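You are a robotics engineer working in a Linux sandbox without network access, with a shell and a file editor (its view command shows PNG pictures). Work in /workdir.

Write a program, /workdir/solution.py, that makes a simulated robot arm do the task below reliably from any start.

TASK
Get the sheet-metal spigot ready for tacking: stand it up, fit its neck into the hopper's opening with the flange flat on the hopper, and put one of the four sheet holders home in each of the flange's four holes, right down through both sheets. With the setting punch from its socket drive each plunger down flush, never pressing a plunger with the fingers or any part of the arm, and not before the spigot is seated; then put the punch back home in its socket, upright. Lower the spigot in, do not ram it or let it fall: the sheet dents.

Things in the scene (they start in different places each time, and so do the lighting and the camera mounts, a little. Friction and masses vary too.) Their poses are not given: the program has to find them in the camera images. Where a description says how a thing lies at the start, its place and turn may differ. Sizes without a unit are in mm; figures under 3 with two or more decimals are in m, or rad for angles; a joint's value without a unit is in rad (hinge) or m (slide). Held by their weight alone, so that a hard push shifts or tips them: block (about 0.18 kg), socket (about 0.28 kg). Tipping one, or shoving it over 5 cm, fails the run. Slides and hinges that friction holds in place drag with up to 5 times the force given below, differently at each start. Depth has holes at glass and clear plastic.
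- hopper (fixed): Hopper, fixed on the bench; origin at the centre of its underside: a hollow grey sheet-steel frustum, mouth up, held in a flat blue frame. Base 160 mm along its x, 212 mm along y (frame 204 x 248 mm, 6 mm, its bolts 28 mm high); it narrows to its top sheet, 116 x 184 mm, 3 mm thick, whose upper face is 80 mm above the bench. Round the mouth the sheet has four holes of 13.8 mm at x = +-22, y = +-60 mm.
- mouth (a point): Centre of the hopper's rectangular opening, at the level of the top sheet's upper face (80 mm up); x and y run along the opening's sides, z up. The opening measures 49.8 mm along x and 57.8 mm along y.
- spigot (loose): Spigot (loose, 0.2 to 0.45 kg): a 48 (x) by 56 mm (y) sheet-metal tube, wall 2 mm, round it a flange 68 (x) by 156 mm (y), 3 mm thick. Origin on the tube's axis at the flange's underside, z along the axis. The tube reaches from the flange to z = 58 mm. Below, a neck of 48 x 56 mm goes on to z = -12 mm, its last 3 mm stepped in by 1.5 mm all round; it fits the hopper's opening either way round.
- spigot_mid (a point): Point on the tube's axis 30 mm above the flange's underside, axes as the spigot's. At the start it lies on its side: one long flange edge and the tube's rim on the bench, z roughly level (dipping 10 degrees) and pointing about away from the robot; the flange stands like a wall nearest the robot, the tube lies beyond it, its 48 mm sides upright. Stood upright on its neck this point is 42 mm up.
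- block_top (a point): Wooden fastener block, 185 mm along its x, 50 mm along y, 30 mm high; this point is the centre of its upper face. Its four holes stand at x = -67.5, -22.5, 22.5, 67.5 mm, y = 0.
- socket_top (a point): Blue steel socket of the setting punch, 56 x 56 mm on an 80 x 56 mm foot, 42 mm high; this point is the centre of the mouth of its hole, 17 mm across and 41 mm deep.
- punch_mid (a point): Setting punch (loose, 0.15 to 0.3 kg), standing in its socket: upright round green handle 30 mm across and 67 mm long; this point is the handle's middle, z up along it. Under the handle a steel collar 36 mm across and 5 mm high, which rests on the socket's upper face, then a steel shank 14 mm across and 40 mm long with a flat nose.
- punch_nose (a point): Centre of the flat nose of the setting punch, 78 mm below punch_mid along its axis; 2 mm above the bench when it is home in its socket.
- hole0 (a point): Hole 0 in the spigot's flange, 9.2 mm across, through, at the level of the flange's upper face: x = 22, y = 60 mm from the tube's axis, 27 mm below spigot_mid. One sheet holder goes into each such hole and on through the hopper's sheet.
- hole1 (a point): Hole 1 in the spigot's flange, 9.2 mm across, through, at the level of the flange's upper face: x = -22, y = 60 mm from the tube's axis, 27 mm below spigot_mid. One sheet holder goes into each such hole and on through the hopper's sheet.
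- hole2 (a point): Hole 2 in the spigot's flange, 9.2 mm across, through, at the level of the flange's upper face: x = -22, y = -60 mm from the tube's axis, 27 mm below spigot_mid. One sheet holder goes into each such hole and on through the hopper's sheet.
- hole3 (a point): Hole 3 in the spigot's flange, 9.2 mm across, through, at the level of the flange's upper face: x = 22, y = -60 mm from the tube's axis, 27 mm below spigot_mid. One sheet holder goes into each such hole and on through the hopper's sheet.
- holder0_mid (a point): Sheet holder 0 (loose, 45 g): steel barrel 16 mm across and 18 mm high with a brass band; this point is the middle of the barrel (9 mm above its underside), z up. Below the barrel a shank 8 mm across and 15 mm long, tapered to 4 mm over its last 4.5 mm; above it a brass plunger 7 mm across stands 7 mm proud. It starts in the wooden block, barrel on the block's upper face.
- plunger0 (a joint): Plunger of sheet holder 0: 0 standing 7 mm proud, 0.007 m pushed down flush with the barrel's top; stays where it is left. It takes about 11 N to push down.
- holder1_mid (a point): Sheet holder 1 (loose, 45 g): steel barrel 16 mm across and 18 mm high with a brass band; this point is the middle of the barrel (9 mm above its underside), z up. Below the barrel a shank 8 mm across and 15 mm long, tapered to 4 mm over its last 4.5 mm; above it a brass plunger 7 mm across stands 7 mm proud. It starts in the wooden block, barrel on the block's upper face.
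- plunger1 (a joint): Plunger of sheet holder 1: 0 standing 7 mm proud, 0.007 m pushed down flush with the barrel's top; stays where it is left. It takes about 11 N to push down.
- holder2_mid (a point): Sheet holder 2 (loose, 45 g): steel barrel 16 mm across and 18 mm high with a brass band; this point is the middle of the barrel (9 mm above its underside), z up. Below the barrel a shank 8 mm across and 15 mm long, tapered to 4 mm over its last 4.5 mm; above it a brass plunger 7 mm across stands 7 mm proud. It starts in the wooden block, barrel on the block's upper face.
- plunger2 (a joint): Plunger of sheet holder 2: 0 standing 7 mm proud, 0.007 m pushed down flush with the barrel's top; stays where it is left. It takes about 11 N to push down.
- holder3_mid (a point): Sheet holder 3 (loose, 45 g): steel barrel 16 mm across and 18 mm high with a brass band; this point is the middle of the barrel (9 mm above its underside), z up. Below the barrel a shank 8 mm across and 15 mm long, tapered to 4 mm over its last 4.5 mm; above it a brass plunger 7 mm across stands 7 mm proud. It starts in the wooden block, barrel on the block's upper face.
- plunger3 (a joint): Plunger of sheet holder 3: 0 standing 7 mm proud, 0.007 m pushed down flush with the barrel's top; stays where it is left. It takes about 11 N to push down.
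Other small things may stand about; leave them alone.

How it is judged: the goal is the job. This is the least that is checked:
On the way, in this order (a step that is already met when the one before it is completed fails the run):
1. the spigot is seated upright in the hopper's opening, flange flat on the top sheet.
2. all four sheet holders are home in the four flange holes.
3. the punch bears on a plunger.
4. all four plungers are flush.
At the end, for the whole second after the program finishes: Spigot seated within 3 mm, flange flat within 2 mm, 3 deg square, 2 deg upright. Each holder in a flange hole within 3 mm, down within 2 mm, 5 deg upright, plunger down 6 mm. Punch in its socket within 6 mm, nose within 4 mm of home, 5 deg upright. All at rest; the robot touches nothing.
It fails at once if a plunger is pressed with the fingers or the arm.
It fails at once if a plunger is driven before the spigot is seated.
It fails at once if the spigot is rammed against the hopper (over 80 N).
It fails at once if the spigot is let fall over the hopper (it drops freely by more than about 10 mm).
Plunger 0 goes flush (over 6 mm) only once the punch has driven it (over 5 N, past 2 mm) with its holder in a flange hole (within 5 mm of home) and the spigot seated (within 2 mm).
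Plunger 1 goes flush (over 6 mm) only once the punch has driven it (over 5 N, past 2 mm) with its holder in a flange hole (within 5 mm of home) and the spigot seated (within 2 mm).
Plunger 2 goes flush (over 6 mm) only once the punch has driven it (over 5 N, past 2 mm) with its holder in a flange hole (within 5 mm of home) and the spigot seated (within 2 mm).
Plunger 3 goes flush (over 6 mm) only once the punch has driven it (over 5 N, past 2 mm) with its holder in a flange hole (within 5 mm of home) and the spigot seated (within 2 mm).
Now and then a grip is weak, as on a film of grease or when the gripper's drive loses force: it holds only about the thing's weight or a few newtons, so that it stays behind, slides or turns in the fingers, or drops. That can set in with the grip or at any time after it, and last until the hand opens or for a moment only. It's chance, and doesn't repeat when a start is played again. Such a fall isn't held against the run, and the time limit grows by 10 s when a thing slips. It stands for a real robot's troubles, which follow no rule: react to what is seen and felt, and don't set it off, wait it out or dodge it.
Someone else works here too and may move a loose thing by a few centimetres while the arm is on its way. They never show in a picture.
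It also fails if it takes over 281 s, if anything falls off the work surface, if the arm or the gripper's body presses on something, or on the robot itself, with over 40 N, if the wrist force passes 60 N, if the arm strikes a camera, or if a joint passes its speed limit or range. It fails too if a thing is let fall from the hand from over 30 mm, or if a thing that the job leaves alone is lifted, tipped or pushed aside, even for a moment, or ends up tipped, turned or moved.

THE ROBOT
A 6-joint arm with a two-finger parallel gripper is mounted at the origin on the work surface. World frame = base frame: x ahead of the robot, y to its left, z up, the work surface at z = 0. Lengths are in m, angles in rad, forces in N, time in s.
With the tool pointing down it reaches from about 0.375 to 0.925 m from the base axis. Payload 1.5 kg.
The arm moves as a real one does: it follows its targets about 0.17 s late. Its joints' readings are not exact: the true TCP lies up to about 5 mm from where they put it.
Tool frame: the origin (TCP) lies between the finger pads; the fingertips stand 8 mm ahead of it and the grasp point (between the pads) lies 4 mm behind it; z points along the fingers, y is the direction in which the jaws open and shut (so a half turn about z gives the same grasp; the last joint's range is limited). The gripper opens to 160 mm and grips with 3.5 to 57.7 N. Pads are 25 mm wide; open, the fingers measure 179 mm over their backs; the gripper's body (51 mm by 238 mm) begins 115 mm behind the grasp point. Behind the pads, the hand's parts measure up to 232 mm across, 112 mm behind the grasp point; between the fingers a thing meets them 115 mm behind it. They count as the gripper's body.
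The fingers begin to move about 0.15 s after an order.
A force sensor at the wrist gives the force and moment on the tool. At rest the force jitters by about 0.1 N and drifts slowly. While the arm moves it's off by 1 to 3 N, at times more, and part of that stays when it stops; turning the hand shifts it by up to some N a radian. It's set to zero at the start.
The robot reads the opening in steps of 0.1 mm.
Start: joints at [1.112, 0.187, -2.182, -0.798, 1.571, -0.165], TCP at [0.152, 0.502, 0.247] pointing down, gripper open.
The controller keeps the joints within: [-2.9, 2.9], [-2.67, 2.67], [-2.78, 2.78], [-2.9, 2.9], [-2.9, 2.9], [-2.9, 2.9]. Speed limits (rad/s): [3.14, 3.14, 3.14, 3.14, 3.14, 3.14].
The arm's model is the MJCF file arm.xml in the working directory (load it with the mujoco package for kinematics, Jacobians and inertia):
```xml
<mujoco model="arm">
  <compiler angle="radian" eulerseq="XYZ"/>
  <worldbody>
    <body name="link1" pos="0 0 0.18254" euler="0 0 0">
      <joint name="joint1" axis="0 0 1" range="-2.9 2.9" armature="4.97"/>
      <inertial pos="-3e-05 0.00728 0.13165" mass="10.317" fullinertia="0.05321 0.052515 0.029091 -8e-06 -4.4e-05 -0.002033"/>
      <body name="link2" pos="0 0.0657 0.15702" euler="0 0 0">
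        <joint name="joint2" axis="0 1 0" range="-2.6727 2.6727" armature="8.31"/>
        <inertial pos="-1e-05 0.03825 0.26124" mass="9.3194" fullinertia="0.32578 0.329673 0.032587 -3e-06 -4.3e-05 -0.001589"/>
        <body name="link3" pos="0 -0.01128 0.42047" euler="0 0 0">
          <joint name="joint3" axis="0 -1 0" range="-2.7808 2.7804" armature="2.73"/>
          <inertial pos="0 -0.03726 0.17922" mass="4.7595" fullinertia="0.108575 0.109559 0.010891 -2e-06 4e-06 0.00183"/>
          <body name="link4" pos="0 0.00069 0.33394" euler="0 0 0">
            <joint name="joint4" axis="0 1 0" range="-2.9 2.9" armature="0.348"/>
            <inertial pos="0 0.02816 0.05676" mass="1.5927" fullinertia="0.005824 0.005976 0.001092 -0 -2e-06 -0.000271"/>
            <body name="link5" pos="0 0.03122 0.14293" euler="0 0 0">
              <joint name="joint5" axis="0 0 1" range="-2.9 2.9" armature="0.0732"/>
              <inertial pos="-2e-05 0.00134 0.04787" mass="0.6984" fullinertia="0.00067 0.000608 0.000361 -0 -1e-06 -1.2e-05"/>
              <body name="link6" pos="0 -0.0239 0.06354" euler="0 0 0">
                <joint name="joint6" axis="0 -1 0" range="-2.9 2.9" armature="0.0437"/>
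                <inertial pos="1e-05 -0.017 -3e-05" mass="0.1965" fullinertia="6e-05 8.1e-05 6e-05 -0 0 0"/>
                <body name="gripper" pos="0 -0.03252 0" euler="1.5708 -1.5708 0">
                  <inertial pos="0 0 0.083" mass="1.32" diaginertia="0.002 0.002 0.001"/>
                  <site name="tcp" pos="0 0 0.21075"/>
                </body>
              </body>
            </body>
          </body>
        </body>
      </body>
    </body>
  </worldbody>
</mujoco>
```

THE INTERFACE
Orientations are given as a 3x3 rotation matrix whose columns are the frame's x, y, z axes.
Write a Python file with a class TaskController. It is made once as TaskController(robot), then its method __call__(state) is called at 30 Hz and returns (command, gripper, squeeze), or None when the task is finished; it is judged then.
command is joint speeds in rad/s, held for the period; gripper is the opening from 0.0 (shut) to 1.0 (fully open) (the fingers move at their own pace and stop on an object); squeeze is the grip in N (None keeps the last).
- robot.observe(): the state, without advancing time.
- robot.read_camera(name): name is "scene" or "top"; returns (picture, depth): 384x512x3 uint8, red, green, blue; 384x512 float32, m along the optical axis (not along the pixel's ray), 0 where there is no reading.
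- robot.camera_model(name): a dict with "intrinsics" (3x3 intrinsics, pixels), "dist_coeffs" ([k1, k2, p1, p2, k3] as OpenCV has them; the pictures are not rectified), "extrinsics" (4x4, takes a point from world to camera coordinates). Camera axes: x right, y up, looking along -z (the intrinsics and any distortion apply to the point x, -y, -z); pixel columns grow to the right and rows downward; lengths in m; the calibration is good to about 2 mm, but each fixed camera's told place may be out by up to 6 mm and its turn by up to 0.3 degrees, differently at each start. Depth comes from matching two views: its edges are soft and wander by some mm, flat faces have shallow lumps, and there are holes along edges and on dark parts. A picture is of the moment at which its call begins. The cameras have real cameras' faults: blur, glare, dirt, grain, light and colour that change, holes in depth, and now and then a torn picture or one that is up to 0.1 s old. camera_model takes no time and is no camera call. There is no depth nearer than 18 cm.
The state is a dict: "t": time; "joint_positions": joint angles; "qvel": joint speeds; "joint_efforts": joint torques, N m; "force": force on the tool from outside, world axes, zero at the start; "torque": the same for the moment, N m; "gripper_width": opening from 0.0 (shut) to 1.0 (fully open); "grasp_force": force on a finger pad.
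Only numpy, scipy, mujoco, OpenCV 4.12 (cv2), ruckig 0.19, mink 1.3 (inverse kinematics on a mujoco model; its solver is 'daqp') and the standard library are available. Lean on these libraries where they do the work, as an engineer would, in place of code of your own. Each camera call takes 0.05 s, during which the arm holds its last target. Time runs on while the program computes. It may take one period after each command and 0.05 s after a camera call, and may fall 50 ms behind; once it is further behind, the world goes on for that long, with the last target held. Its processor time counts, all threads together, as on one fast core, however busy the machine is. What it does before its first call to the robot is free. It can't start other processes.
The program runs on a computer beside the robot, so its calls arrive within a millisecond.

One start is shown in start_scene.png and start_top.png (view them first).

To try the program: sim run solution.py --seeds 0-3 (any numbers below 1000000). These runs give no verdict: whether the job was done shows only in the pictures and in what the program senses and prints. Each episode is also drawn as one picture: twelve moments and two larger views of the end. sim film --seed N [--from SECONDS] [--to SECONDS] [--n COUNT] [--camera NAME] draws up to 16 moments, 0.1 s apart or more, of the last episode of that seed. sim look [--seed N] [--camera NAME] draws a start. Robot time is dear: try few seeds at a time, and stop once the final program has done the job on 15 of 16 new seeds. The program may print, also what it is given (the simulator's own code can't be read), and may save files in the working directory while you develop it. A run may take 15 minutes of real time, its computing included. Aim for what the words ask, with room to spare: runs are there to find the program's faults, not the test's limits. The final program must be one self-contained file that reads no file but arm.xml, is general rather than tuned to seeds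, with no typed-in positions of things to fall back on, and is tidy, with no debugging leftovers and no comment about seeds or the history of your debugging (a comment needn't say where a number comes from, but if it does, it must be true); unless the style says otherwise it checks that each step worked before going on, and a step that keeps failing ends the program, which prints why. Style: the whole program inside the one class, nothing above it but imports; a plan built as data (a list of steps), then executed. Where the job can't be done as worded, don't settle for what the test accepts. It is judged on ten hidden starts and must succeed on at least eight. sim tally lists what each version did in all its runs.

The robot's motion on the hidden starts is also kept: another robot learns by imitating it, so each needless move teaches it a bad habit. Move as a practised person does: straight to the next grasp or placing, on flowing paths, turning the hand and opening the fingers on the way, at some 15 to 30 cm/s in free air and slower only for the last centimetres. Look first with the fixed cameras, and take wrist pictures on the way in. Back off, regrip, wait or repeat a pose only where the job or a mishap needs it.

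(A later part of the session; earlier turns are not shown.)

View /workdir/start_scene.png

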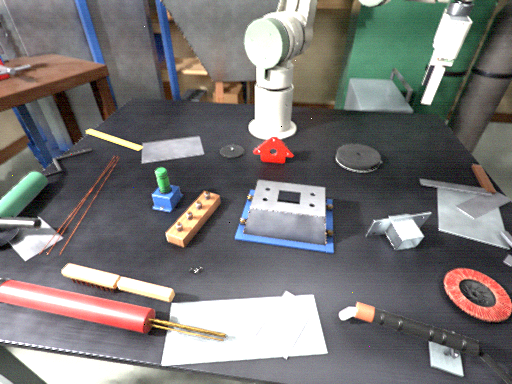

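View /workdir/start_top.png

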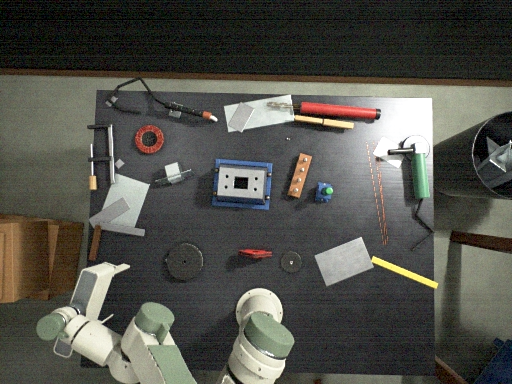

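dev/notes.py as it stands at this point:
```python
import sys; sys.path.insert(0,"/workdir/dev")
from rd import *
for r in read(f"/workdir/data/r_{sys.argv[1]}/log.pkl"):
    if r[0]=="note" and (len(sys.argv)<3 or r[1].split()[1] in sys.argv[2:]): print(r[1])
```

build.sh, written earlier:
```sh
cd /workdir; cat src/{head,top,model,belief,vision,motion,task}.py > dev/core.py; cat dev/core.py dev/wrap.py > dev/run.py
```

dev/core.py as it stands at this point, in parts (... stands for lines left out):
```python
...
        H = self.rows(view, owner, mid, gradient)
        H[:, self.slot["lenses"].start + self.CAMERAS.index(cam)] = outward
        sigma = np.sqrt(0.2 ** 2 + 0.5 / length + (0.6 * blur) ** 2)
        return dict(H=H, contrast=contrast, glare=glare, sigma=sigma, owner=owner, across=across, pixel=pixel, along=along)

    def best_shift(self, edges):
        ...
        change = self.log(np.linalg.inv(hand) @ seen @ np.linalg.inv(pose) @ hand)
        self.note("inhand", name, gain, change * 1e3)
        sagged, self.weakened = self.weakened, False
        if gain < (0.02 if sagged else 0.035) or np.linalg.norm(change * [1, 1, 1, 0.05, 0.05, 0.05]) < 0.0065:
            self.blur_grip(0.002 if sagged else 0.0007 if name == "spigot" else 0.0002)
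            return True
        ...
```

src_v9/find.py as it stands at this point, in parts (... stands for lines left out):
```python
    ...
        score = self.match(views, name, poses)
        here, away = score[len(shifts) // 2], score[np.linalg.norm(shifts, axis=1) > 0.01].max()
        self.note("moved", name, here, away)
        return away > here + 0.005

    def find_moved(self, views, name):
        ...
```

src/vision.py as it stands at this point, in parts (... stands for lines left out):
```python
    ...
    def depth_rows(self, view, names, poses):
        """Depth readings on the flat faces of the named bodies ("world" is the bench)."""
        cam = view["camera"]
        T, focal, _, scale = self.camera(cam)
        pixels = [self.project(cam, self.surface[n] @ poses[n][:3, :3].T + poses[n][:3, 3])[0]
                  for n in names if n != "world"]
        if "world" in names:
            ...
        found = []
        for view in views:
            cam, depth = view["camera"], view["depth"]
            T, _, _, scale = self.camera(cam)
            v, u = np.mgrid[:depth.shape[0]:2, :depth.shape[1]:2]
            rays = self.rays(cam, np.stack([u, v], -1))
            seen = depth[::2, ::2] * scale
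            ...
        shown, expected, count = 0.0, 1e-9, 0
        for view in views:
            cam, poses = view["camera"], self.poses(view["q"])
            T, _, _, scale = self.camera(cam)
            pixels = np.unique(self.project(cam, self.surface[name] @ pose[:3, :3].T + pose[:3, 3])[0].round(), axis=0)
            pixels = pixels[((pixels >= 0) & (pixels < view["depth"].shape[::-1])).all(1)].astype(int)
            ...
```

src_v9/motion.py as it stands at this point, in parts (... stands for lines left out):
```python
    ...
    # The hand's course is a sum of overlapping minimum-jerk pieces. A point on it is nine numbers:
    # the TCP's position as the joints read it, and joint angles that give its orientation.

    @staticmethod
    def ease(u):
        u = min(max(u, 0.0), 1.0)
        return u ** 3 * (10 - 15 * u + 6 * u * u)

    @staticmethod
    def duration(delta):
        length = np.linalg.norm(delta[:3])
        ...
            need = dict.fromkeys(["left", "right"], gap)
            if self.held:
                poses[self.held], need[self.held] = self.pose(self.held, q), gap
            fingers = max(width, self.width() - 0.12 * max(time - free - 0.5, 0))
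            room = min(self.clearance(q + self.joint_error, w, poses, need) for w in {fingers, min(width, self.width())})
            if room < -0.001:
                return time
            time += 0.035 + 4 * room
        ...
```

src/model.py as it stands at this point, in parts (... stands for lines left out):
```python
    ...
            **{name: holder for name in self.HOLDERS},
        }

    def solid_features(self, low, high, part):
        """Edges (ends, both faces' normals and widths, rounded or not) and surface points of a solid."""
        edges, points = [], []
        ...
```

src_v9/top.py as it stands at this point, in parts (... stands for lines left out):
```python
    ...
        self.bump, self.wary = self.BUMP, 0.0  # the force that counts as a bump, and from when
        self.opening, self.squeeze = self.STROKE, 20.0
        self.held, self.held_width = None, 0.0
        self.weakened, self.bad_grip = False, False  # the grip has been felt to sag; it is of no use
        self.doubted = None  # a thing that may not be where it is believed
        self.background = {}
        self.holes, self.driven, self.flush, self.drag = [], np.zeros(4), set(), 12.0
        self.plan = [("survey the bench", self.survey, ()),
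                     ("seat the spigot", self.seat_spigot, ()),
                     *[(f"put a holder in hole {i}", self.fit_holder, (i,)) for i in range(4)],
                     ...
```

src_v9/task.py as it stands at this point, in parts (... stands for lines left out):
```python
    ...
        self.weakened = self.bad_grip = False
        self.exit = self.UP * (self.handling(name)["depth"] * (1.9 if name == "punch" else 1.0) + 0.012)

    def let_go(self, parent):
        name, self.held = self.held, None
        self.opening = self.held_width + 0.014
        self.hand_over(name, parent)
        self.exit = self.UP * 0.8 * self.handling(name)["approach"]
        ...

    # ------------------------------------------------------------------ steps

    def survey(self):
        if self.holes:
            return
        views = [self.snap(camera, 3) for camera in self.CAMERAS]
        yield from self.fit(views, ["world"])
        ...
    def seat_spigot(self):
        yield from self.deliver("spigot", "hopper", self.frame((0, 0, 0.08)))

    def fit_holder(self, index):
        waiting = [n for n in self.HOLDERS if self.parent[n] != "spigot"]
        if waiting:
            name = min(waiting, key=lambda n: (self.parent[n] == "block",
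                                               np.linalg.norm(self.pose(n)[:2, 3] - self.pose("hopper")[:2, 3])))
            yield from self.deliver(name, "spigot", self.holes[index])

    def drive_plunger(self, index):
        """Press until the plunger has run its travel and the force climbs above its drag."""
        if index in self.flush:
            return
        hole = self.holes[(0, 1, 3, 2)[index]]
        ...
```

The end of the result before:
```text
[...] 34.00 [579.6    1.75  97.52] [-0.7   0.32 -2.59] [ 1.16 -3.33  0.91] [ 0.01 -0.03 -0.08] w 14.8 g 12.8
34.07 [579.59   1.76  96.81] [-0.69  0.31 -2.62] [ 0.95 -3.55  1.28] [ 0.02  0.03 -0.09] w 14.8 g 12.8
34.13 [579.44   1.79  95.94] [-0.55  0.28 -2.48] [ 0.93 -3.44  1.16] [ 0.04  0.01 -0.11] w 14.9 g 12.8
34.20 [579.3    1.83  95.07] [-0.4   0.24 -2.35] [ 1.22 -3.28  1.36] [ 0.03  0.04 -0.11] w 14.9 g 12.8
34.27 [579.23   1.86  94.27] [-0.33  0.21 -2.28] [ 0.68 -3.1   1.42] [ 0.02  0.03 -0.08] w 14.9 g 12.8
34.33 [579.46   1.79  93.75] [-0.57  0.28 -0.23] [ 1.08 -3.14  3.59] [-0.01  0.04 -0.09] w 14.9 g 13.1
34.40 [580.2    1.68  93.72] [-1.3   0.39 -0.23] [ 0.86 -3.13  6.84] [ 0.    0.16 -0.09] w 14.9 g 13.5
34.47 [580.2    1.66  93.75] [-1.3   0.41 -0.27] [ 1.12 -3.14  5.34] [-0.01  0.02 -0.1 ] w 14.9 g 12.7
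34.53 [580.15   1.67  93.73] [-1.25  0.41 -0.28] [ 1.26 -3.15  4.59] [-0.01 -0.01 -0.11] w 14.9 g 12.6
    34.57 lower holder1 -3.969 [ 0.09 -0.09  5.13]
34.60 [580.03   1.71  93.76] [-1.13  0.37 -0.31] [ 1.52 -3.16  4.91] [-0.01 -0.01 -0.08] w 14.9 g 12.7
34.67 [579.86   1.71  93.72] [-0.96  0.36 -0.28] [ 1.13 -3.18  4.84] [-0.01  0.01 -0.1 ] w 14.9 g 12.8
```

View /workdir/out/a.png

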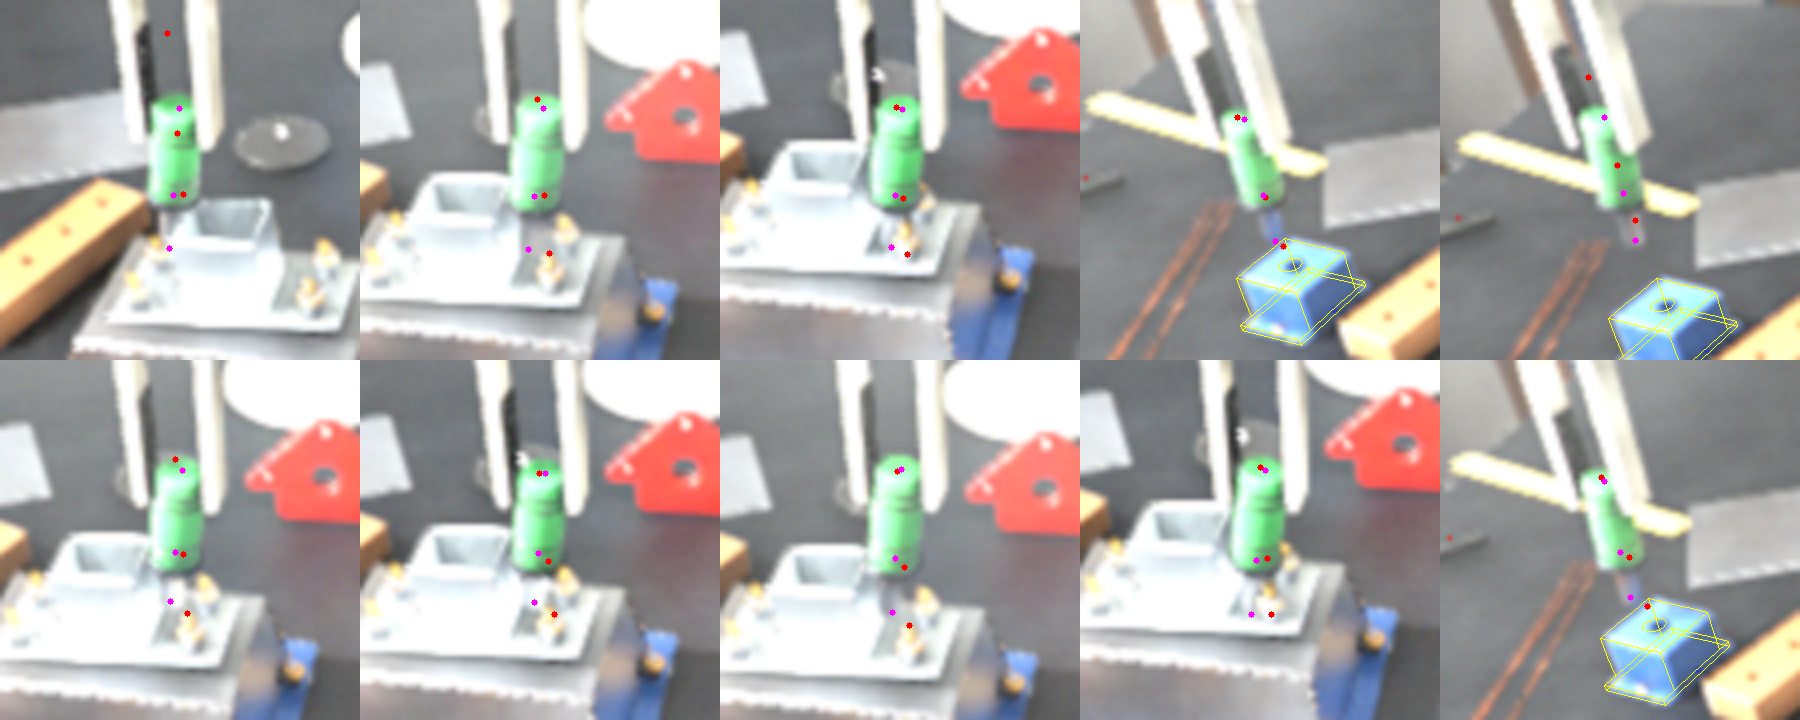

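```bash
cd /workdir && python - <<'E'
exec(open("dev/ed.py").read())
sub("find","gain < (0.02 if sagged else 0.035)","gain < (0.03 if sagged else 0.05)")
sub("top","TRIES = 6","TRIES = 8")
sub("vision",", across=across, pixel=pixel, along=along)",", across=across)")
E
cat >> dev/build.sh <<'E'
grep -v "^ *self\.note(" dev/core.py > solution.py
E
bash dev/build.sh; python -c "import ast;ast.parse(open('solution.py').read())"; grep -n "note(" solution.py; awk 'length>120{print FILENAME": "FNR": "length}' solution.py; wc -l solution.py; python - <<'E'
import ast,re
src=open("/workdir/solution.py").read(); t=ast.parse(src)
cls=[n for n in t.body if isinstance(n,ast.ClassDef)][0]
for f in cls.body:
    if isinstance(f,ast.FunctionDef):
        if len(re.findall(r"\b"+f.name+r"\b",src))<2: print("unused method",f.name)
        st={n.id for n in ast.walk(f) if isinstance(n,ast.Name) and isinstance(n.ctx,ast.Store)}|{a.arg for a in f.args.args}
        ld={n.id for n in ast.walk(f) if isinstance(n,ast.Name) and isinstance(n.ctx,ast.Load)}
        if st-ld-{"_"}: print(f.name,"unused",st-ld-{"_"})
for a in set(re.findall(r"self\.(\w+)",src)):
    if len(re.findall(r"\b"+a+r"\b",src))<2: print("once",a)
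E
awk 'length>120' solution.py
```

```text
solution.py: 625: 121
solution.py: 866: 121
solution.py: 978: 122
1587 solution.py
unused method __init__
unused method __call__
solid_features unused {'self'}
depth_rows unused {'focal'}
        """Score of each pose: surface that is seen counts for it; surface seen through, or matter around it, against."""
            room = min(self.clearance(q + self.joint_error, w, poses, need) for w in {fingers, min(width, self.width())})
        points = points[(things.query(points[:, :2])[0] > 0.025) & (hopper > [0.12, 0.14]).any(1) & (points[:, 2] < 0.17)]
```

```bash
cd /workdir && for d in data/r_*; do echo -n "${d#data/r_}: "; python dev/notes.py ${d#data/r_} moved find | grep spigot | tail -n +2 | head -4 | awk '{ if ($2=="moved") printf "m(%.3f %.3f) ", $4,$5; else printf "F%.3f ", $4}'; echo; done
```

```text
03975: m(0.045 0.021) m(0.060 -0.007) m(0.052 -0.001) 
09cdb: m(0.063 0.016) m(0.109 0.036) 
2012e: m(-0.032 0.040) F0.038 m(0.015 0.011) m(0.117 0.058) 
2705b: m(0.021 -0.010) 
357ca: m(-0.024 0.019) F0.036 m(0.008 -0.013) m(0.120 0.047) 
38c91: m(-0.024 0.074) F0.097 m(0.052 0.012) 
3a5b0: m(0.063 0.013) 
3f921: m(0.043 0.024) 
4a4a8: m(0.073 0.030) m(0.120 0.040) 
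54efa: m(-0.081 0.090) F0.101 m(0.083 0.033) 
81465: m(0.055 -0.003) m(0.112 0.033) 
8ccef: 
a8ead: 
aeab2: m(0.036 0.011) m(0.150 0.078) 
b59ec: m(-0.119 0.099) F0.095 m(0.073 0.043) 
c1aad: m(-0.102 0.036) F0.058 m(0.055 0.006) m(0.122 0.053) 
c2b2f: m(0.055 0.004) 
c8465: m(0.059 0.033) m(0.038 -0.002) 
d9e06: m(0.096 0.033) m(0.001 -0.001) m(0.084 0.035) 
drop1: m(0.061 0.031) 
drop2: m(0.048 0.023) 
drop3: m(0.055 0.004) 
drop4: m(0.043 0.024) 
drop5: m(0.063 0.013) 
drop6: m(0.059 0.033) m(0.038 -0.002) 
drop7: m(0.096 0.033) m(0.001 -0.001) m(0.084 0.035) 
e9fc8: m(0.080 0.031) m(0.119 0.037) 
scat1:
```

```bash
cd /workdir && python - <<'E'
exec(open("dev/ed.py").read())
sub("find","return away > here + 0.005","return away > here + 0.01")
sub("vision","Score of each pose: surface that is seen counts for it; surface seen through, or matter around it, against.","Score of each pose: surface seen counts for it; surface seen through, or matter around it, against.")
sub("vision","""        T, focal, _, scale = self.camera(cam)
        pixels = [self""","""        T, _, _, scale = self.camera(cam)
        pixels = [self""")
sub("motion","""            fingers = max(width, self.width() - 0.12 * max(time - free - 0.5, 0))
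            room = min(self.clearance(q + self.joint_error, w, poses, need) for w in {fingers, min(width, self.width())})
""","""            widths = {max(width, self.width() - 0.12 * max(time - free - 0.5, 0)), min(width, self.width())}
            room = min(self.clearance(q + self.joint_error, w, poses, need) for w in widths)
""")
sub("find","""        points = points[(things.query(points[:, :2])[0] > 0.025) & (hopper > [0.12, 0.14]).any(1) & (points[:, 2] < 0.17)]
""","""        apart = (things.query(points[:, :2])[0] > 0.025) & (hopper > [0.12, 0.14]).any(1)
        points = points[apart & (points[:, 2] < 0.17)]
""")
sub("model","    def solid_features(self, low, high, part):","    @staticmethod\n    def solid_features(low, high, part):")
sub("top","        self.background = {}\n        self.holes, self.driven, self.flush, self.drag = [], np.zeros(4), set(), 12.0\n","""        self.background = {}  # per camera, the depth of what is no part of the job
        self.holes = []  # the holders' seats on the spigot, in the order they are filled
        self.driven, self.flush, self.drag = np.zeros(4), set(), 12.0  # plungers: travel felt, those done, force
""")
sub("top","""self.weakened, self.bad_grip = False, False  # the grip has been felt to sag; it is of no use""","""self.weakened = False  # the grip force has been felt to sag
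        self.bad_grip = False  # the held thing needs another grip""")
sub("task","""    def let_go(self, parent):
""",'''    def let_go(self, parent):
        """Open the fingers just clear of the held thing, which `parent` carries from now on."""
''')
sub("task","""    def survey(self):
""",'''    def survey(self):
        """Find everything with the fixed cameras before the arm sets out."""
''')
sub("task","""    def fit_holder(self, index):
""",'''    def fit_holder(self, index):
        """Fill a flange hole: with a fallen holder if there is one, or else with the nearest in the block."""
''')
sub("task","""    def drive_plunger(self, index):
""",'''    def drive_plunger(self, index):
        """Set a plunger with the punch, going round the flange."""
''')
E
bash dev/build.sh; awk 'length>120' solution.py; sed -n '1,125p;1000,1130p' solution.py
```

```bash
cd /workdir && sed -n '1130,1600p' solution.py
```

```text
import collections
import itertools

import cv2
import mujoco
import numpy as np
from scipy.spatial import cKDTree
from scipy.spatial.transform import Rotation
from scipy.special import expit


class TaskController:
    """Seats the spigot in the hopper, pins it with four sheet holders and sets their plungers.

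    The plan is a list of steps. Each is a generator that yields once per control period and
    raises Mishap when a check fails; it is then taken up again from what the cameras show.
    """

    ARM_FILE = "arm.xml"
    START = (1.112, 0.187, -2.182, -0.798, 1.571, -0.165)  # the controller's first target; the arm sags from it
    DT = 1 / 30
    LAG = 0.19
    STROKE = 0.16
    TRIES = 8
    BUMP = 16.0  # sudden force that stops a free move
    CAMERAS = ("scene", "top")
    HOLDERS = ("holder0", "holder1", "holder2", "holder3")
    HOLES = np.array([[0.022, 0.06], [-0.022, 0.06], [-0.022, -0.06], [0.022, -0.06]])
    BLOCK_HOLES = (-0.0675, -0.0225, 0.0225, 0.0675)
    WORKSPACE = ((0.05, -0.7, 0.007), (1.0, 0.7, 0.27))
    UP = np.array([0.0, 0.0, 1.0])
    # squeeze: grip force; room: gap beside each open finger; approach: length of the way in;
    # depth and play: of the fit it goes into; catch: how far off it may come down and still go in;
    # inside: the height above home at which it is surely past the rim.
    HANDLING = {
        "spigot": dict(squeeze=50, room=0.02, approach=0.05, depth=0.012, play=0.0009, catch=0.0009, inside=0.004),
        "holder": dict(squeeze=20, room=0.008, approach=0.05, depth=0.015, play=0.0008, catch=0.0012, inside=0.0085),
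        "punch": dict(squeeze=55, room=0.012, approach=0.09, depth=0.04, play=0.0015, catch=0.0013, inside=0.03),
    }

    class Mishap(Exception):
        """A check failed."""

    def __init__(self, robot):
        cv2.setNumThreads(1)
        self.robot = robot
        self.build_model()
        self.start_belief()
        self.state = robot.observe()
        self.q = np.array(self.state["joint_positions"])
        self.wrenches = collections.deque([np.zeros(6)] * 12, maxlen=12)
        self.target = np.array(self.START)
        self.base = np.r_[self.fk(self.target)[:3, 3], self.target]
        self.clock, self.pieces, self.creep = 0.0, [], 0.0
        self.exit = np.zeros(3)  # the straight way out of where the hand is
        self.bump, self.wary = self.BUMP, 0.0  # the force that counts as a bump, and from when
        self.opening, self.squeeze = self.STROKE, 20.0
        self.held, self.held_width = None, 0.0
        self.weakened = False  # the grip force has been felt to sag
        self.bad_grip = False  # the held thing needs another grip
        self.doubted = None  # a thing that may not be where it is believed
        self.origin = {}  # where each thing was last picked up
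        self.background = {}  # per camera, the depth of what is no part of the job
        self.holes = []  # the holders' seats on the spigot, in the order they are filled
        self.driven, self.flush, self.drag = np.zeros(4), set(), 12.0  # plungers: travel felt, those done, force
        self.plan = [("survey the bench", self.survey, ()),
                     ("seat the spigot", self.seat_spigot, ()),
                     *[(f"put a holder in hole {i}", self.fit_holder, (i,)) for i in range(4)],
                     *[(f"drive plunger {i}", self.drive_plunger, (i,)) for i in range(4)],
                     ("put the punch back", self.return_punch, ()),
                     ("withdraw", self.withdraw, ())]
        self.runner = self.execute()

    def __call__(self, state):
        self.state, self.q = state, np.array(state["joint_positions"])
        self.wrenches.append(np.r_[state["force"], state["torque"]])
        trouble = self.reflex()
        try:
            if trouble:
                self.runner.throw(self.Mishap(trouble))
            else:
                next(self.runner)
        except StopIteration:
            return None
        return self.follow(), min(self.opening / self.STROKE, 1.0), self.squeeze

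    def execute(self):
        """Run the plan. After a mishap it is gone through from the top; steps that are done cost nothing."""
        failures = collections.Counter()
        while True:
            try:
                if failures:
                    yield from self.recover()
                for label, step, arguments in self.plan:
                    yield from step(*arguments)
                print(f"Done in {self.state['t']:.1f} s.")
                return
            except self.Mishap as mishap:
                print(f"{self.state['t']:.1f} s, {label}: {mishap}")
                self.brake()
                failures[label] += 1
                if failures[label] == self.TRIES:
                    print(f"Stopping: could not {label} in {self.TRIES} tries.")
                    return

    def reflex(self):
        """Trouble that must interrupt whatever step is running, if any."""
        if self.held and self.width() < self.held_width - 0.004:
            self.doubted, self.held = self.held, None
            self.opening = self.held_width + 0.014
            self.hand_over(self.doubted, "world")
            return f"the {self.doubted} slipped out of the fingers"
        if self.held and self.state["grasp_force"] < 0.7 * self.squeeze:
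            self.weakened = True
        jolt = np.linalg.norm((self.wrench() - self.wrenches[0])[:3])
        if (self.pieces or self.creep) and self.clock > self.wary and jolt > self.bump:
            self.hold()
            return "the hand bumped into something"
        return None

    def width(self):
        return self.state["gripper_width"] * self.STROKE

    def wrench(self, count=2):
        """Force and moment at the wrist, averaged over the last few readings."""
    def find_moved(self, views, name):
        """Find again a thing that has been shifted over the bench."""
        before = self.pose(name)
        if name == "socket" and self.parent["punch"] == "socket":
            yield from self.find(views, "punch", [self.frame((0, 0, 0.0805))], before)
            yield from self.find_socket(views, self.pose("punch")[:3, 3])
            self.seat("punch", "socket", self.seats("punch", "socket")[0])
        else:
            yield from self.find(views, name, [self.frame(-before[:3, 3] * [1, 1, 0]) @ before], before)
            if name == "socket":
                yield from self.find_socket(views, self.pose(name)[:3, 3])
        yield from self.fit(views, [name])

    def check_grip(self, views):
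        """Whether the held thing is seen where it should be in the fingers; if not, believe what is seen."""
        name, q = self.held, views[0]["q"]
        self.foreground(views, [name])
        pose, hand = self.pose(name, q), self.pose("gripper", q)
        # The punch, once it has slid to the end of its handle, can also rock from pad to pad.
        rocks = name == "punch"
        spread = [0.003, 0, 0.025, 0.08, 0.15, 0] if rocks else [0.008, 0, 0.012, 0, 0.45, 0]
        gain, seen = yield from self.wander(views, name, pose, hand, spread)
        change = self.log(np.linalg.inv(hand) @ seen @ np.linalg.inv(pose) @ hand)
        sagged, self.weakened = self.weakened, False
        if gain < (0.03 if sagged else 0.05) or np.linalg.norm(change * [1, 1, 1, 0.05, 0.05, 0.05]) < 0.0065:
            self.blur_grip(0.002 if sagged else 0.0007 if name == "spigot" else 0.0002)
            return True
        sigma = [0.003, 0.002 * rocks, 0.003, 0.06 * rocks, 0.06, 0]
        self.put(name, "gripper", np.linalg.inv(hand) @ seen, sigma, hand[:3, :3])
        for _ in range(2):
            yield from self.fit(views, [name], only=[name])
        return False

    def blur_grip(self, sigma):
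        """The held thing may have slid and turned a little between the pads."""
        A, s = self.adjoint(np.linalg.inv(self.local[self.held])), self.slot[self.held]
        self.cov[s, s] += A @ np.diag(np.square([sigma, 0, sigma, 0, 15 * sigma, 0])) @ A.T

    def find_in_seat(self, views, name):
        """Whether a thing is seen in or on one of its seats, or still where it was picked up; if so, believe it."""
        supports = {"spigot": ["hopper"], "punch": ["socket"]}.get(name, ["block", "spigot"])
        options = [(support, seat) for support in supports for seat in self.seats(name, support)]
        if name == "spigot" and self.origin.get(name, [None])[0] == "world":
            options.append(self.origin[name])
        poses = [self.pose(support) @ seat for support, seat in options]
        shown = [share * (count >= 15) for share, count in (self.presence(views, name, pose) for pose in poses)]
        (support, seat), pose = options[np.argmax(shown)], poses[np.argmax(shown)]
        if max(shown) < (0.4 if name in self.HOLDERS else 0.65):
            return False
        if name not in self.HOLDERS:
            self.foreground(views, self.load(name))
            gain, seen = yield from self.wander(views, name, pose, pose, [0.004] * 3 + [0.1] * 3)
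            change = self.log(np.linalg.inv(pose) @ seen)
            if gain > 0.03 and np.linalg.norm(change * [1, 1, 1, 0.05, 0.05, 0.05 * (name == "spigot")]) > 0.006:
                if self.match(views, name, seen[None])[0] < 0.05:
                    return False
                yield from self.lean(views, name, seen)
                return True
        if support == "world":
            yield from self.settle(views, name, pose)
        else:
            self.seat(name, support, seat)
        return True

    def lean(self, views, name, pose):
        """Believe that a thing is propped up anyhow about at `pose`, and refine that on the views."""
        self.put(name, "world", pose, [0.003] * 3 + [0.06] * 3)
        for _ in range(2):
            yield from self.fit(views, [name], only=[name])

    def faces(self, views, name):
        """The level faces that a fallen thing may have come to rest on, each with the unexplained points over it."""
        points = self.foreground(views, [name])
        yield 0.0, points[np.hypot(points[:, 0], points[:, 1]) < 0.95]
        hopper = 0.08 if name == "spigot" else 0.082  # between the top sheet and the flange, once that is there
        for support, level, half in (("hopper", hopper, (0.07, 0.1)), ("block", 0.03, (0.095, 0.03))):
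            local = np.abs((points - self.pose(support)[:3, 3]) @ self.pose(support)[:3, :2])
            yield level, points[(local < half).all(1)]

    def find_fallen(self, views, name):
        """Find the spigot or the punch, lying on a level face or propped up anyhow."""
        resting, leaning = [(-1.0, None)], [(-1.0, None)]
        for level, points in self.faces(views, name):
            score, pose = yield from self.search(views, name, self.rests(name), points, level)
            if pose is not None:
                resting.append((score, pose))
                gain, pose = yield from self.wander(views, name, pose, pose, [0.008] * 3 + [0.3] * 3)
                leaning.append((score + gain, pose))
        (score, pose), (better, propped) = (max(found, key=lambda f: f[0]) for found in (resting, leaning))
        if better > max(score + 0.035, 0.055):
            yield from self.lean(views, name, propped)
        elif score > 0.04:
            yield from self.settle(views, name, pose)
            yield from self.fit(views, [name])
        else:
            raise self.Mishap(f"cannot see the {name}")

    def find_fallen_holder(self, views, name):
        """Find a lying holder. Soft depth edges look much like one, but those would lie inside something else."""
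        found = []
        for level, points in self.faces(views, name):
            for _ in range(4):
                score, pose = yield from self.search(views, name, self.rests(name), points, level)
                if score < 0.03:
                    break
                points = points[np.linalg.norm(points[:, :2] - pose[:2, 3], axis=1) > 0.025]
                showing, pose = self.streak(views, pose)
                raised = {**self.poses(), name: self.frame(self.UP * 0.003) @ pose}
                if self.clearance(self.q, self.width(), raised, {name: 0.0}) > -0.003:
                    found.append((score * showing, pose))
        if not found:
            raise self.Mishap(f"cannot see the {name}")
        self.put(name, "world", max(found, key=lambda f: f[0])[1], [0.001, 0.001, 0, 0, 0, 0.1], np.eye(3))

    def streak(self, views, pose):
        """Score and refined pose of a lying holder, which the pictures show as a streak with brass at one end."""
        # Each mark: mm along and across the holder, and the weights of standing out and of being brass there.
        marks = np.array([(-8, 0, 1, -1.5), (-3, 0, 1, -1.5), (4, 0, 1, 1), (8, 0, 1, 1), (12, 0, 0.5, 1),
                          (-16, 0, -0.4, 0), (20, 0, -0.4, 0),
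                          *[(along, side, -0.6, 0) for along in (-7, 2, 11) for side in (-9, 9)]])
        shifts = np.arange(-6, 6.1, 1.5) / 1e3
        x, y, turn = np.array(list(itertools.product(shifts, shifts, np.radians(np.arange(0, 360, 6))))).T
        spots = (x + 1j * y)[:, None] + np.exp(1j * turn)[:, None] * (marks[:, 0] + 1j * marks[:, 1]) / 1e3
        points = np.stack([spots.real, spots.imag, 0 * spots.real], -1) + pose[:3, 3]
        score = 0
        for view in views:
            pixels = self.project(view["camera"], points)[0].astype(np.float32)
            colours = cv2.remap(view["picture"], pixels, None, cv2.INTER_LINEAR)
            colours -= np.median(colours[:, 5:], axis=(0, 1))
            weight = 1.0 if view["camera"] == "top" else 0.4
            score = score + weight * (np.abs(colours).mean(2) @ marks[:, 2] + (colours @ [1, 0, -1]) @ marks[:, 3])
```

```text
            score = score + weight * (np.abs(colours).mean(2) @ marks[:, 2] + (colours @ [1, 0, -1]) @ marks[:, 3])
        best = np.argmax(score)
        return score[best], self.frame(pose[:3, 3] + [x[best], y[best], 0], "zy", [turn[best], np.pi / 2])

    def recover(self):
        """After a mishap: back off, and look again at whatever is in doubt."""
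        if not self.holes:
            return
        name = self.doubted
        if not self.held:
            self.opening = max(self.opening, self.width() + 0.012)
        yield from self.arrive(-self.LAG)
        self.exit = self.UP * 0.04 * (self.pose("gripper")[2, 3] < 0.17)
        if self.held:
            self.glide(self.shift(self.exit))
            self.exit = np.zeros(3)
            yield from self.arrive(-self.LAG)
            if self.held not in self.HOLDERS:
                yield from self.check_grip([self.snap(camera) for camera in self.CAMERAS])
        elif name:
            yield from self.look_for(name)

    def look_for(self, name):
        """Find a thing again: in its seat from just above, or else anywhere with the arm out of the way."""
        for aside in (False, True):
            if aside:
                q = np.array(self.START)
                q[0], q[5] = np.copysign(q[0], self.q[0]), self.q[5]
                yield from self.hop(q, self.opening)
            else:
                self.glide(self.shift(self.exit * 2))
                self.exit = np.zeros(3)
            yield from self.arrive(-self.LAG)
            views = [self.snap(camera, 3) for camera in self.CAMERAS]
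            for support in ("block", "socket"):
                if self.moved(views, support):
                    yield from self.find_moved(views, support)
                yield
            if (yield from self.find_in_seat(views, name)):
                break
        else:
            yield from (self.find_fallen_holder if name in self.HOLDERS else self.find_fallen)(views, name)
        self.doubted = None

    # ------------------------------------------------------------------ picking and placing

    def grasps(self, name, makeshift):
        """Ways to hold a thing as it now lies: (TCP pose in the thing's frame, width, cost).

        The makeshift ones only serve to lay it down elsewhere.
        """
        f, pose = self.frame, self.pose(name)
        upright, flips = pose[2, 2] > 0.9, (0, np.pi)
        if name == "spigot":
            across = abs(pose[2, 1]) > 0.5
            holds = [(tilt, 0.025) for tilt in (0, 20, *range(30, 71, 5), *[80, 90, 100] * makeshift)]
            if makeshift and pose[2, 2] < -0.9:  # upside down, only the neck can be reached
                holds = [(140, -0.0165), (150, -0.0155)]
            return [(f((0, 0, z), "zyz", [across * np.pi / 2, np.pi + tilt, flip]), 0.048 if across else 0.056,
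                     upright * tilt ** 2 + (abs(tilt) > 1.3))
                    for angle, z in holds for tilt in np.unique(np.radians([angle, -angle])) for flip in flips]
        width = 0.029 if name == "punch" else 0.015
        if upright:
            # The punch is held low, so that its collar bears on the fingertips if it slides.
            along = (np.linalg.inv(pose) @ self.pose("hopper"))[:2, 0]
            place = (0, 0, -0.024 if name == "punch" else 0.002)
            return [(f(place, "zy", [np.arctan2(along[1], along[0]) + turn, np.pi]), width, abs(np.sin(turn)))
                    for turn in np.radians(np.arange(0, 360, 30))]
        # A round thing on its side is taken at a slant, the pads' low corner just clear of what it lies on.
        up = f(angles=np.arctan2(pose[2, 1], pose[2, 0]))
        low, ahead = (-0.0125, 0.004) if name == "punch" else (-0.0058, 0.002)
        ways = []
        for slant in np.radians([25, 30, 35, 40, *[45, 55] * (name == "punch"), *[90] * makeshift]):
            sin, cos = np.sin(slant), np.cos(slant)
            place = (low + 0.008 * sin + 0.0125 * cos, 0, (ahead + 0.008 * cos - 0.0125 * sin) * (cos > 0.1))
            ways += [(up @ f(place, "yz", [np.pi + slant, flip]), width, slant) for flip in flips]
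        if makeshift and name in self.HOLDERS:  # against a wall: pinch the barrel's ends, above plunger and shank
            ways += [(up @ f((0.013, aside, 0), "yz", [-np.pi / 2, np.pi / 2 + flip]), 0.018, 5 + abs(aside))
                     for aside in (0, 0.009, -0.009) for flip in flips]
        return ways

    def choose(self, name, targets, on_bench=False):
        """The cheapest free way to take a thing to a target: (grasp, width, joints at the grasp, target's index)."""
        handling, poses = self.handling(name), self.poses()
        touching = {"left": 0.0005, "right": 0.0005}
        options = []
        grasps = [(np.linalg.inv(self.local[name]), self.held_width, 0)] if self.held else self.grasps(name, on_bench)
        for count, (grasp, width, cost) in enumerate(grasps):
            q, room = self.q, 0.015
            if not self.held:
                q, above = (self.reach(poses[name] @ grasp @ self.frame((0, 0, -back)))
                            for back in (0, handling["approach"]))
                if q is None or above is None or abs(above[5] - q[5]) > 1:
                    continue
                room = min(self.clearance(x, width + 2 * handling["room"], poses, touching) for x in (q, above))
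            if room < 0:
                continue
            for index, target in enumerate(targets):
                there = self.reach(target @ grasp)
                if there is not None:
                    total = cost + 0.3 * np.linalg.norm(q - self.q) + 0.5 * np.linalg.norm(there - q)
                    options.append((total, room, there, (grasp, width, q, index)))
            if len(targets) > 8 or count % 12 == 11:
                yield
        least, best = np.inf, None
        for count, (total, room, there, option) in enumerate(sorted(options, key=lambda o: o[0])):
            if total > least:
                break
            grasp, width, _, index = option
            above, release = (self.ik(self.frame(self.UP * height) @ targets[index] @ grasp, there)
                              for height in (handling["depth"] + 0.03, 0.006 * (name in self.HOLDERS)))
            if above is None or release is None or not self.allowed(above, 0.05):
                continue
            # On the bench the thing itself needs room all round, which is tried with it raised a little.
            placed = {**poses, name: self.frame(self.UP * 0.011 * on_bench) @ targets[index]}
            need = {**touching, name: 0.008} if on_bench else touching
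            room = min(room, self.clearance(release, width + 0.012, placed, need))
            total += 60 * (0.015 - room) * (name == "spigot")
            if room >= 0 and total < least:
                least, best = total, option
            if count % 40 == 39:
                yield
        return best

    def pick(self, name, grasp, width, q):
        """Go to a thing, seeing on the way that it is still there, and close the fingers on it."""
        handling = self.handling(name)
        carrier = self.parent[name] if self.parent[name] in ("block", "socket") else name
        above = self.ik(self.pose(name) @ grasp @ self.frame((0, 0, -handling["approach"])), q)
        clear = yield from self.hop(above, width + 2 * handling["room"])
        yield from self.pause(clear + 0.1)
        self.opening = width + 2 * handling["room"]
        yield from self.arrive(0.3)
        self.aim(self.pose(name) @ grasp, 0.85 + 5 * handling["approach"])
        yield from self.pause(0.33)
        views = [self.snap(camera) for camera in self.CAMERAS[:1 + (carrier == name)]]
        if carrier not in self.HOLDERS and self.moved(views, carrier):
            self.hold()
            self.exit = -0.02 * self.pose("gripper")[:3, 2]
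            print(f"{self.state['t']:.1f} s: the {carrier} has been moved")
            self.doubted = name
            yield from self.pause(self.LAG)
            yield from self.find_moved([self.snap(camera, 3) for camera in self.CAMERAS], carrier)
            self.doubted = None
            return False
        if name in self.HOLDERS and self.presence(views, "spigot", self.pose("spigot"))[0] < 0.5:
            self.hold()
            self.doubted = "spigot"
            raise self.Mishap("the spigot is no longer in its seat")
        self.bump, self.doubted = 8.0, name
        yield from self.fit(views, ["gripper", *sorted({carrier, name} - set(self.HOLDERS))])
        self.aim(self.pose(name) @ grasp, 0.45)
        yield from self.arrive()
        self.opening, self.squeeze = 0.0, handling["squeeze"]
        yield from self.pause(0.2)
        yield from self.fit([self.snap(camera) for camera in self.CAMERAS], ["gripper"])
        for _ in range(30):
            before = self.width()
            yield
            if abs(self.width() - before) < 0.0002 and self.state["grasp_force"] > 1:
                break
        if abs(self.width() - width) > 0.0025:
            self.opening = width + 2 * handling["room"]
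            raise self.Mishap(f"the fingers closed to {self.width() * 1e3:.0f} mm on the {name}")
        self.take(name, grasp, carrier)
        return True

    def take(self, name, grasp, carrier):
        """The closed fingers have squared and centred the thing, and may have nudged what carried it."""
        self.origin[name] = self.parent[name], self.local[name]
        self.hand_over(name, "gripper")
        free = np.array([1, 0, 1, 0, 1, 0])
        self.local[name] = self.exp(self.log(self.local[name] @ grasp) * free) @ np.linalg.inv(grasp)
        turn, F = np.kron(np.eye(2), grasp[:3, :3]), np.eye(len(self.cov))
        F[self.slot[name], self.slot[name]] = turn @ np.diag(free) @ turn.T
        self.cov = F @ self.cov @ F.T
        if carrier != name:
            self.loosen(carrier, [0.001, 0.001, 0, 0, 0, 0.015])
        self.held, self.held_width, self.doubted = name, self.width(), None
        self.weakened = self.bad_grip = False
        self.exit = self.UP * (self.handling(name)["depth"] * (1.9 if name == "punch" else 1.0) + 0.012)

    def let_go(self, parent):
        """Open the fingers just clear of the held thing, which `parent` carries from now on."""
        name, self.held = self.held, None
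        self.opening = self.held_width + 0.014
        self.hand_over(name, parent)
        self.exit = self.UP * 0.8 * self.handling(name)["approach"]
        yield from self.pause(0.2)

    def tool_for(self, support, seat, height):
        """Pose of the TCP that puts the held thing at `height` above `seat` on `support`."""
        return self.frame(self.UP * height) @ self.pose(support) @ seat @ np.linalg.inv(self.local[self.held])

    def offset(self, support, seat):
        """Where the held thing is from `seat` on `support`, in world axes."""
        return self.pose(self.held)[:3, 3] - (self.pose(support) @ seat)[:3, 3]

    def bring(self, support, seat, height, watch):
        """Carry the held thing to `height` above its seat, looking on the way in; leaves it sinking slowly."""
        name = self.held
        q = self.reach(self.tool_for(support, seat, height + 0.02))
        if q is None:
            self.bad_grip = True
            raise self.Mishap(f"cannot carry the {name} there in this grip")
        yield from self.hop(q, self.held_width)
        yield from self.arrive(0.25)
        self.creep, self.bump = 0.022, 10.0
        yield from self.pause(0.5)
        views = [self.snap(camera) for camera in self.CAMERAS]
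        if name not in self.HOLDERS:
            watch = [*watch, name]
            if not (yield from self.check_grip(views)):
                raise self.Mishap(f"the {name} has shifted in the fingers")
        if "socket" in watch and self.moved(views, "socket"):
            self.brake()
            yield from self.find_moved(views, "socket")
            raise self.Mishap("the socket has been moved")
        yield from self.fit(views, ["gripper", *watch])
        self.aim(self.tool_for(support, seat, height), 0.3, level=False)
        while self.offset(support, seat)[2] > height + 0.004:
            yield

    def lower(self, level, depth, zero):
        """Lower the held thing, giving way sideways, until it bears on something; gives its height above `level`."""
        self.bump, touching = np.inf, False
        heights = collections.deque(maxlen=8 if self.held in self.HOLDERS else 3)  # a tapered tip may yet slide in
        for _ in range(240):
            force, height = (self.wrench() - zero)[:3], self.pose(self.held)[2, 3] - level
            if force[2] > 2.5 and not touching:
                self.base[2] += self.fk(self.q)[2, 3] - 0.0002 - self.course(self.base, self.pieces, self.clock)[2]
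            touching = force[2] > (1.0 if touching else 2.5)
            if height < -0.005 or (touching and abs(height) < 0.0012):
                break
            if touching:
                self.creep = 0.0002 * (8 - force[2])
                heights.append(height)
                if len(heights) == heights.maxlen and heights[0] - height < 0.0001 and force[2] > 3:
                    break
            else:
                entering = height > depth - 0.002
                pace = 0.014 if entering else np.clip(3.5 * (height - 0.004), 0.011, 0.06)
                self.creep = min(pace, max(self.creep, 0.002) + 0.004)
                heights.clear()
            sideways = force[:2] - np.clip(force[:2], -1.2, 1.2)
            self.base[:2] += np.clip(0.00025 * sideways, -0.003, 0.003) * self.DT
            yield
        self.creep = 0.0
        return height

    def touch_down(self, support, seat, play):
        """The held thing was felt to bear at `seat` on `support`, give or take `play` sideways."""
        unloaded = self.joints_at(np.r_[self.base[:2], self.fk(self.q)[2, 3], self.base[3:]], self.q)
        self.q = unloaded if unloaded is not None else self.q
        self.felt(self.held, support, seat, [play, play, 0.0004, 1, 1, 1])

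    def feel_in(self, level):
        """Lower the held thing into its fit; gives its height above `level` once it is in.

        Each landing on the rim rules out places where the fit could be, and the likeliest is tried next.
        """
        name, handling, zero = self.held, self.handling(self.held), self.wrench(5)
        jaws = self.pose("gripper")[:2, 1] / np.linalg.norm(self.pose("gripper")[:2, 1])
        axes = np.array([[jaws[1], -jaws[0]], jaws])
        places = np.moveaxis(np.mgrid[-32:33, -32:33], 0, -1) / 4  # in catches, across and along the jaws
        odds, here = (1 + np.square(places / [2.2, 1.7]).sum(-1)) ** -2.5, np.zeros(2)
        for _ in range(18):
            height = yield from self.lower(level, handling["depth"], zero)
            if height < handling["inside"]:
                return height
            overhang = here - places
            chance = expit((np.abs(overhang) - 1) / 0.12)
            if name == "spigot":  # wide enough for the moment to tell which side it stands on
                side = axes @ self.bearing(self.wrench() - zero) / 0.026
                chance *= 0.1 + expit((side * np.sign(overhang) - 0.75) / 0.1)
            odds *= chance.max(-1)
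            best = places.reshape(-1, 2)[cv2.GaussianBlur(cv2.blur(odds, (7, 7)), (5, 5), 1).argmax()]
            self.glide(self.shift(self.UP * 0.002), 0.2)
            yield from self.pause(0.17)
            self.glide(self.shift(np.r_[(best - here) @ axes * handling["catch"], 0]), 0.25)
            here = best
            yield from self.pause(0.3)
        self.bad_grip = True
        raise self.Mishap(f"the {name} will not go in")

    def bearing(self, wrench):
        """Where a wrench bears on the step of the held spigot, from its axis, in world x and y."""
        sensor = self.pose("gripper") @ [0, 0, -0.21, 1]
        step = self.pose("spigot") @ [0, 0, -0.009, 1]
        moment = wrench[3:] + np.cross((sensor - step)[:3], wrench[:3])
        return np.array([-moment[1], moment[0]]) / max(wrench[2], 1.0)

    def insert(self, support, seat):
        """Put the held thing into its seat and let go; where touch leaves a doubt, look."""
        name, handling = self.held, self.handling(self.held)
        height = yield from self.feel_in((self.pose(support) @ seat)[2, 3])
        sure = abs(height) < 0.0018
        if sure:
            self.touch_down(support, seat, 0.8 * handling["play"])
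        yield from self.let_go(support)
        play = handling["play"] * (name == "spigot") * np.array([1, 1, 0])
        astray = np.clip(self.local[name][:3, 3] - seat[:3, 3], -play, play)
        self.seat(name, support, self.frame(seat[:3, 3] + astray))
        if not sure:
            self.doubted = name
            yield from self.look_for(name)
            if self.parent[name] != support:
                raise self.Mishap(f"the {name} is not home")

    def spare_places(self, name):
        """Groups of poses on free spots of the bench to put a thing down in, the most useful group first."""
        pose, rests, others = self.pose(name), self.rests(name), self.footprints(name)
        spots = np.array([(r * np.cos(a), r * np.sin(a), 0) for r in (0.48, 0.55, 0.62)
                          for a in np.arange(-9, 10) / 10])
        spots = spots[others.query(spots[:, :2])[0] > 0.1]
        spots = spots[np.argsort(np.linalg.norm(spots - pose[:3, 3], axis=1))]
        outward = [self.frame(spot, "z", np.arctan2(spot[1], spot[0])) for spot in spots]
        if name == "spigot":
            yield [T @ self.frame(angles=a) @ rests[1] for T in outward[:2] for a in np.arange(12) * np.pi / 6]
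        # Lying down, it needs a free lane beyond its upper end for the slanting hand.
        lane = np.outer([0.07, 0.14, 0.21], [1, 0])
        lying = [T @ self.frame(angles=a) for T in outward for a in (0, -0.6, 0.6)]
        rest = rests[3] if name == "spigot" and abs(pose[2, 1]) > 0.5 else rests[0]
        yield [T @ rest for T in lying if np.linalg.norm(T[:2, 3] - pose[:2, 3]) > 0.05
               and others.query(lane @ T[:2, :2].T + T[:2, 3])[0].min() > 0.14][:18]
        if self.held:
            foot = np.r_[pose[:2, 3], pose[2, 3] + (self.surface[name] @ pose[2, :3]).min()]
            yield [self.frame(spot - foot) @ pose for spot in spots[:6]]

    def set_down(self, name):
        """Put a thing on the bench so that it can be taken in a better grip."""
        for targets in self.spare_places(name):
            choice = yield from self.choose(name, targets, on_bench=True)
            if choice:
                break
        else:
            self.doubted = None if self.held else name
            raise self.Mishap(f"cannot get a hold of the {name}")
        target = targets[choice[3]].copy()
        if not self.held and not (yield from self.pick(name, *choice[:3])):
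            return
        yield from self.bring("world", target, 0.006, [])
        height = yield from self.lower(target[2, 3], 0.0, self.wrench(5))
        yield from self.let_go("world")
        if name == "spigot" and target[2, 2] > 0.999 and abs(height) < 0.003:
            target[:2, 3] = self.pose(name)[:2, 3]
            self.put(name, "world", target, [0.002, 0.002, 0, 0, 0, 0.03])
        else:
            self.doubted = name
            yield from self.look_for(name)

    def fetch(self, name, support, place):
        """Get a thing in hand so that it can go to `place` on `support`; gives that place, turned to suit the grip."""
        for _ in range(self.TRIES):
            lie = np.linalg.inv(self.pose(support)) @ self.pose(name)
            groups = [(0, np.pi)] if name == "spigot" else [np.arange(12) * np.pi / 6]
            if name != "spigot" and lie[2, 2] > 0.9:
                groups.insert(0, [np.arctan2(lie[1, 0], lie[0, 0])])
            if self.held and self.bad_grip:
                groups = []
            for turns in groups:
                seats = [place @ self.frame(angles=turn) for turn in turns]
                choice = yield from self.choose(name, [self.pose(support) @ seat for seat in seats])
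                if choice:
                    break
            else:
                yield from self.set_down(name)
                continue
            if self.held or (yield from self.pick(name, *choice[:3])):
                return seats[choice[3]]
        raise self.Mishap(f"cannot get a useful grip on the {name}")

    def deliver(self, name, support, place):
        """Put a thing home in its fit."""
        if self.occupant(support, place[:3, 3]):
            return
        seat = yield from self.fetch(name, support, place)
        yield from self.bring(support, seat, self.handling(name)["depth"] + 0.004, [support])
        yield from self.insert(support, seat)

    # ------------------------------------------------------------------ steps

    def survey(self):
        """Find everything with the fixed cameras before the arm sets out."""
        if self.holes:
            return
        views = [self.snap(camera, 3) for camera in self.CAMERAS]
        yield from self.fit(views, ["world"])
        for name in ("hopper", "spigot", "block"):
            yield from self.find(views, name, self.rests(name)[:1])
        yield from self.find(views, "punch", [self.frame((0, 0, 0.0805))])
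        yield from self.find_socket(views, self.pose("punch")[:3, 3])
        self.seat("punch", "socket", self.seats("punch", "socket")[0])
        for name in self.HOLDERS:
            self.seat(name, "block", self.seats(name, "block")[0])
        yield from self.fit(views, ["hopper", "spigot", "block", "socket", "punch", "gripper"])
        yield
        self.map_clutter(views)
        # The holes far from the block come first, so that no holder is carried over another.
        block = (np.linalg.inv(self.pose("hopper")) @ self.pose("block"))[:2, 3]
        self.holes = [self.frame((*h, 0.012)) for h in sorted(self.HOLES, key=lambda h: h @ (block * [0.1, 1]))]

    def seat_spigot(self):
        yield from self.deliver("spigot", "hopper", self.frame((0, 0, 0.08)))

    def fit_holder(self, index):
        """Fill a flange hole: with a fallen holder if there is one, or else with the nearest in the block."""
        waiting = [n for n in self.HOLDERS if self.parent[n] != "spigot"]
        if waiting:
            name = min(waiting, key=lambda n: (self.parent[n] == "block",
                                               np.linalg.norm(self.pose(n)[:2, 3] - self.pose("hopper")[:2, 3])))
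            yield from self.deliver(name, "spigot", self.holes[index])

    def drive_plunger(self, index):
        """Set a plunger with the punch, going round the flange."""
        if index in self.flush:
            return
        # A punch that is not held upright by its handle goes back to its socket, to be taken afresh.
        if self.held and (self.bad_grip or self.local["punch"][2, 2] > -0.97):
            yield from self.return_punch()
        elif not self.held and self.parent["punch"] != "socket":
            yield from self.return_punch()
        hole = self.holes[(0, 1, 3, 2)[index]]
        seat = yield from self.fetch("punch", "spigot", self.frame(self.UP * (0.009 + 0.0785)) @ hole)
        yield from self.bring("spigot", seat, 0.009, ["socket"] if index == 1 else [])
        yield from self.press(index, seat)
        self.flush.add(index)
        self.loosen("punch", [0, 0, 0.001, 0, 0, 0])
        self.touch_down("spigot", seat, 1.0)

    def press(self, index, seat):
        """Press until the plunger has run its travel and the force climbs above its drag."""
        zero, self.bump = self.wrench(5), np.inf
        drags, drag, last = [], self.drag, self.offset("spigot", seat)[2]
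        for _ in range(240):
            force, offset = (self.wrench() - zero)[2], self.offset("spigot", seat)
            height = offset[2]
            if force > 6:
                self.driven[index] += last - height
                drags += [force] * int(last - height > 0.00008)
                self.base[:2] -= 2.0 * offset[:2] * self.DT  # the loaded wrist bends: keep the nose on the plunger
            last = height
            if len(drags) > 5:
                drag = np.median(drags)
            if height < 0.0008:
                enough = drag + 7
            else:
                enough = drag + 20 if self.driven[index] > 0.006 else np.inf
            if force > min(enough, 52) or height < -0.005:
                break
            self.creep = 0.004 if force > 40 else 0.007 if force > 30 or height < 0.0035 else 0.012
            yield
        self.hold()
        self.exit = self.UP * 0.014
        if self.driven[index] < 0.0058 or height < -0.005:
            self.bad_grip = self.driven[index] < 0.002
            raise self.Mishap("the plunger did not run its travel")
        self.drag = drag

    def return_punch(self):
        self.bad_grip = False
        yield from self.deliver("punch", "socket", self.frame((0, 0, 0.0385)))

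    def withdraw(self):
        self.glide(self.shift(self.exit + self.UP * 0.03))
        yield from self.arrive(-self.LAG)
```

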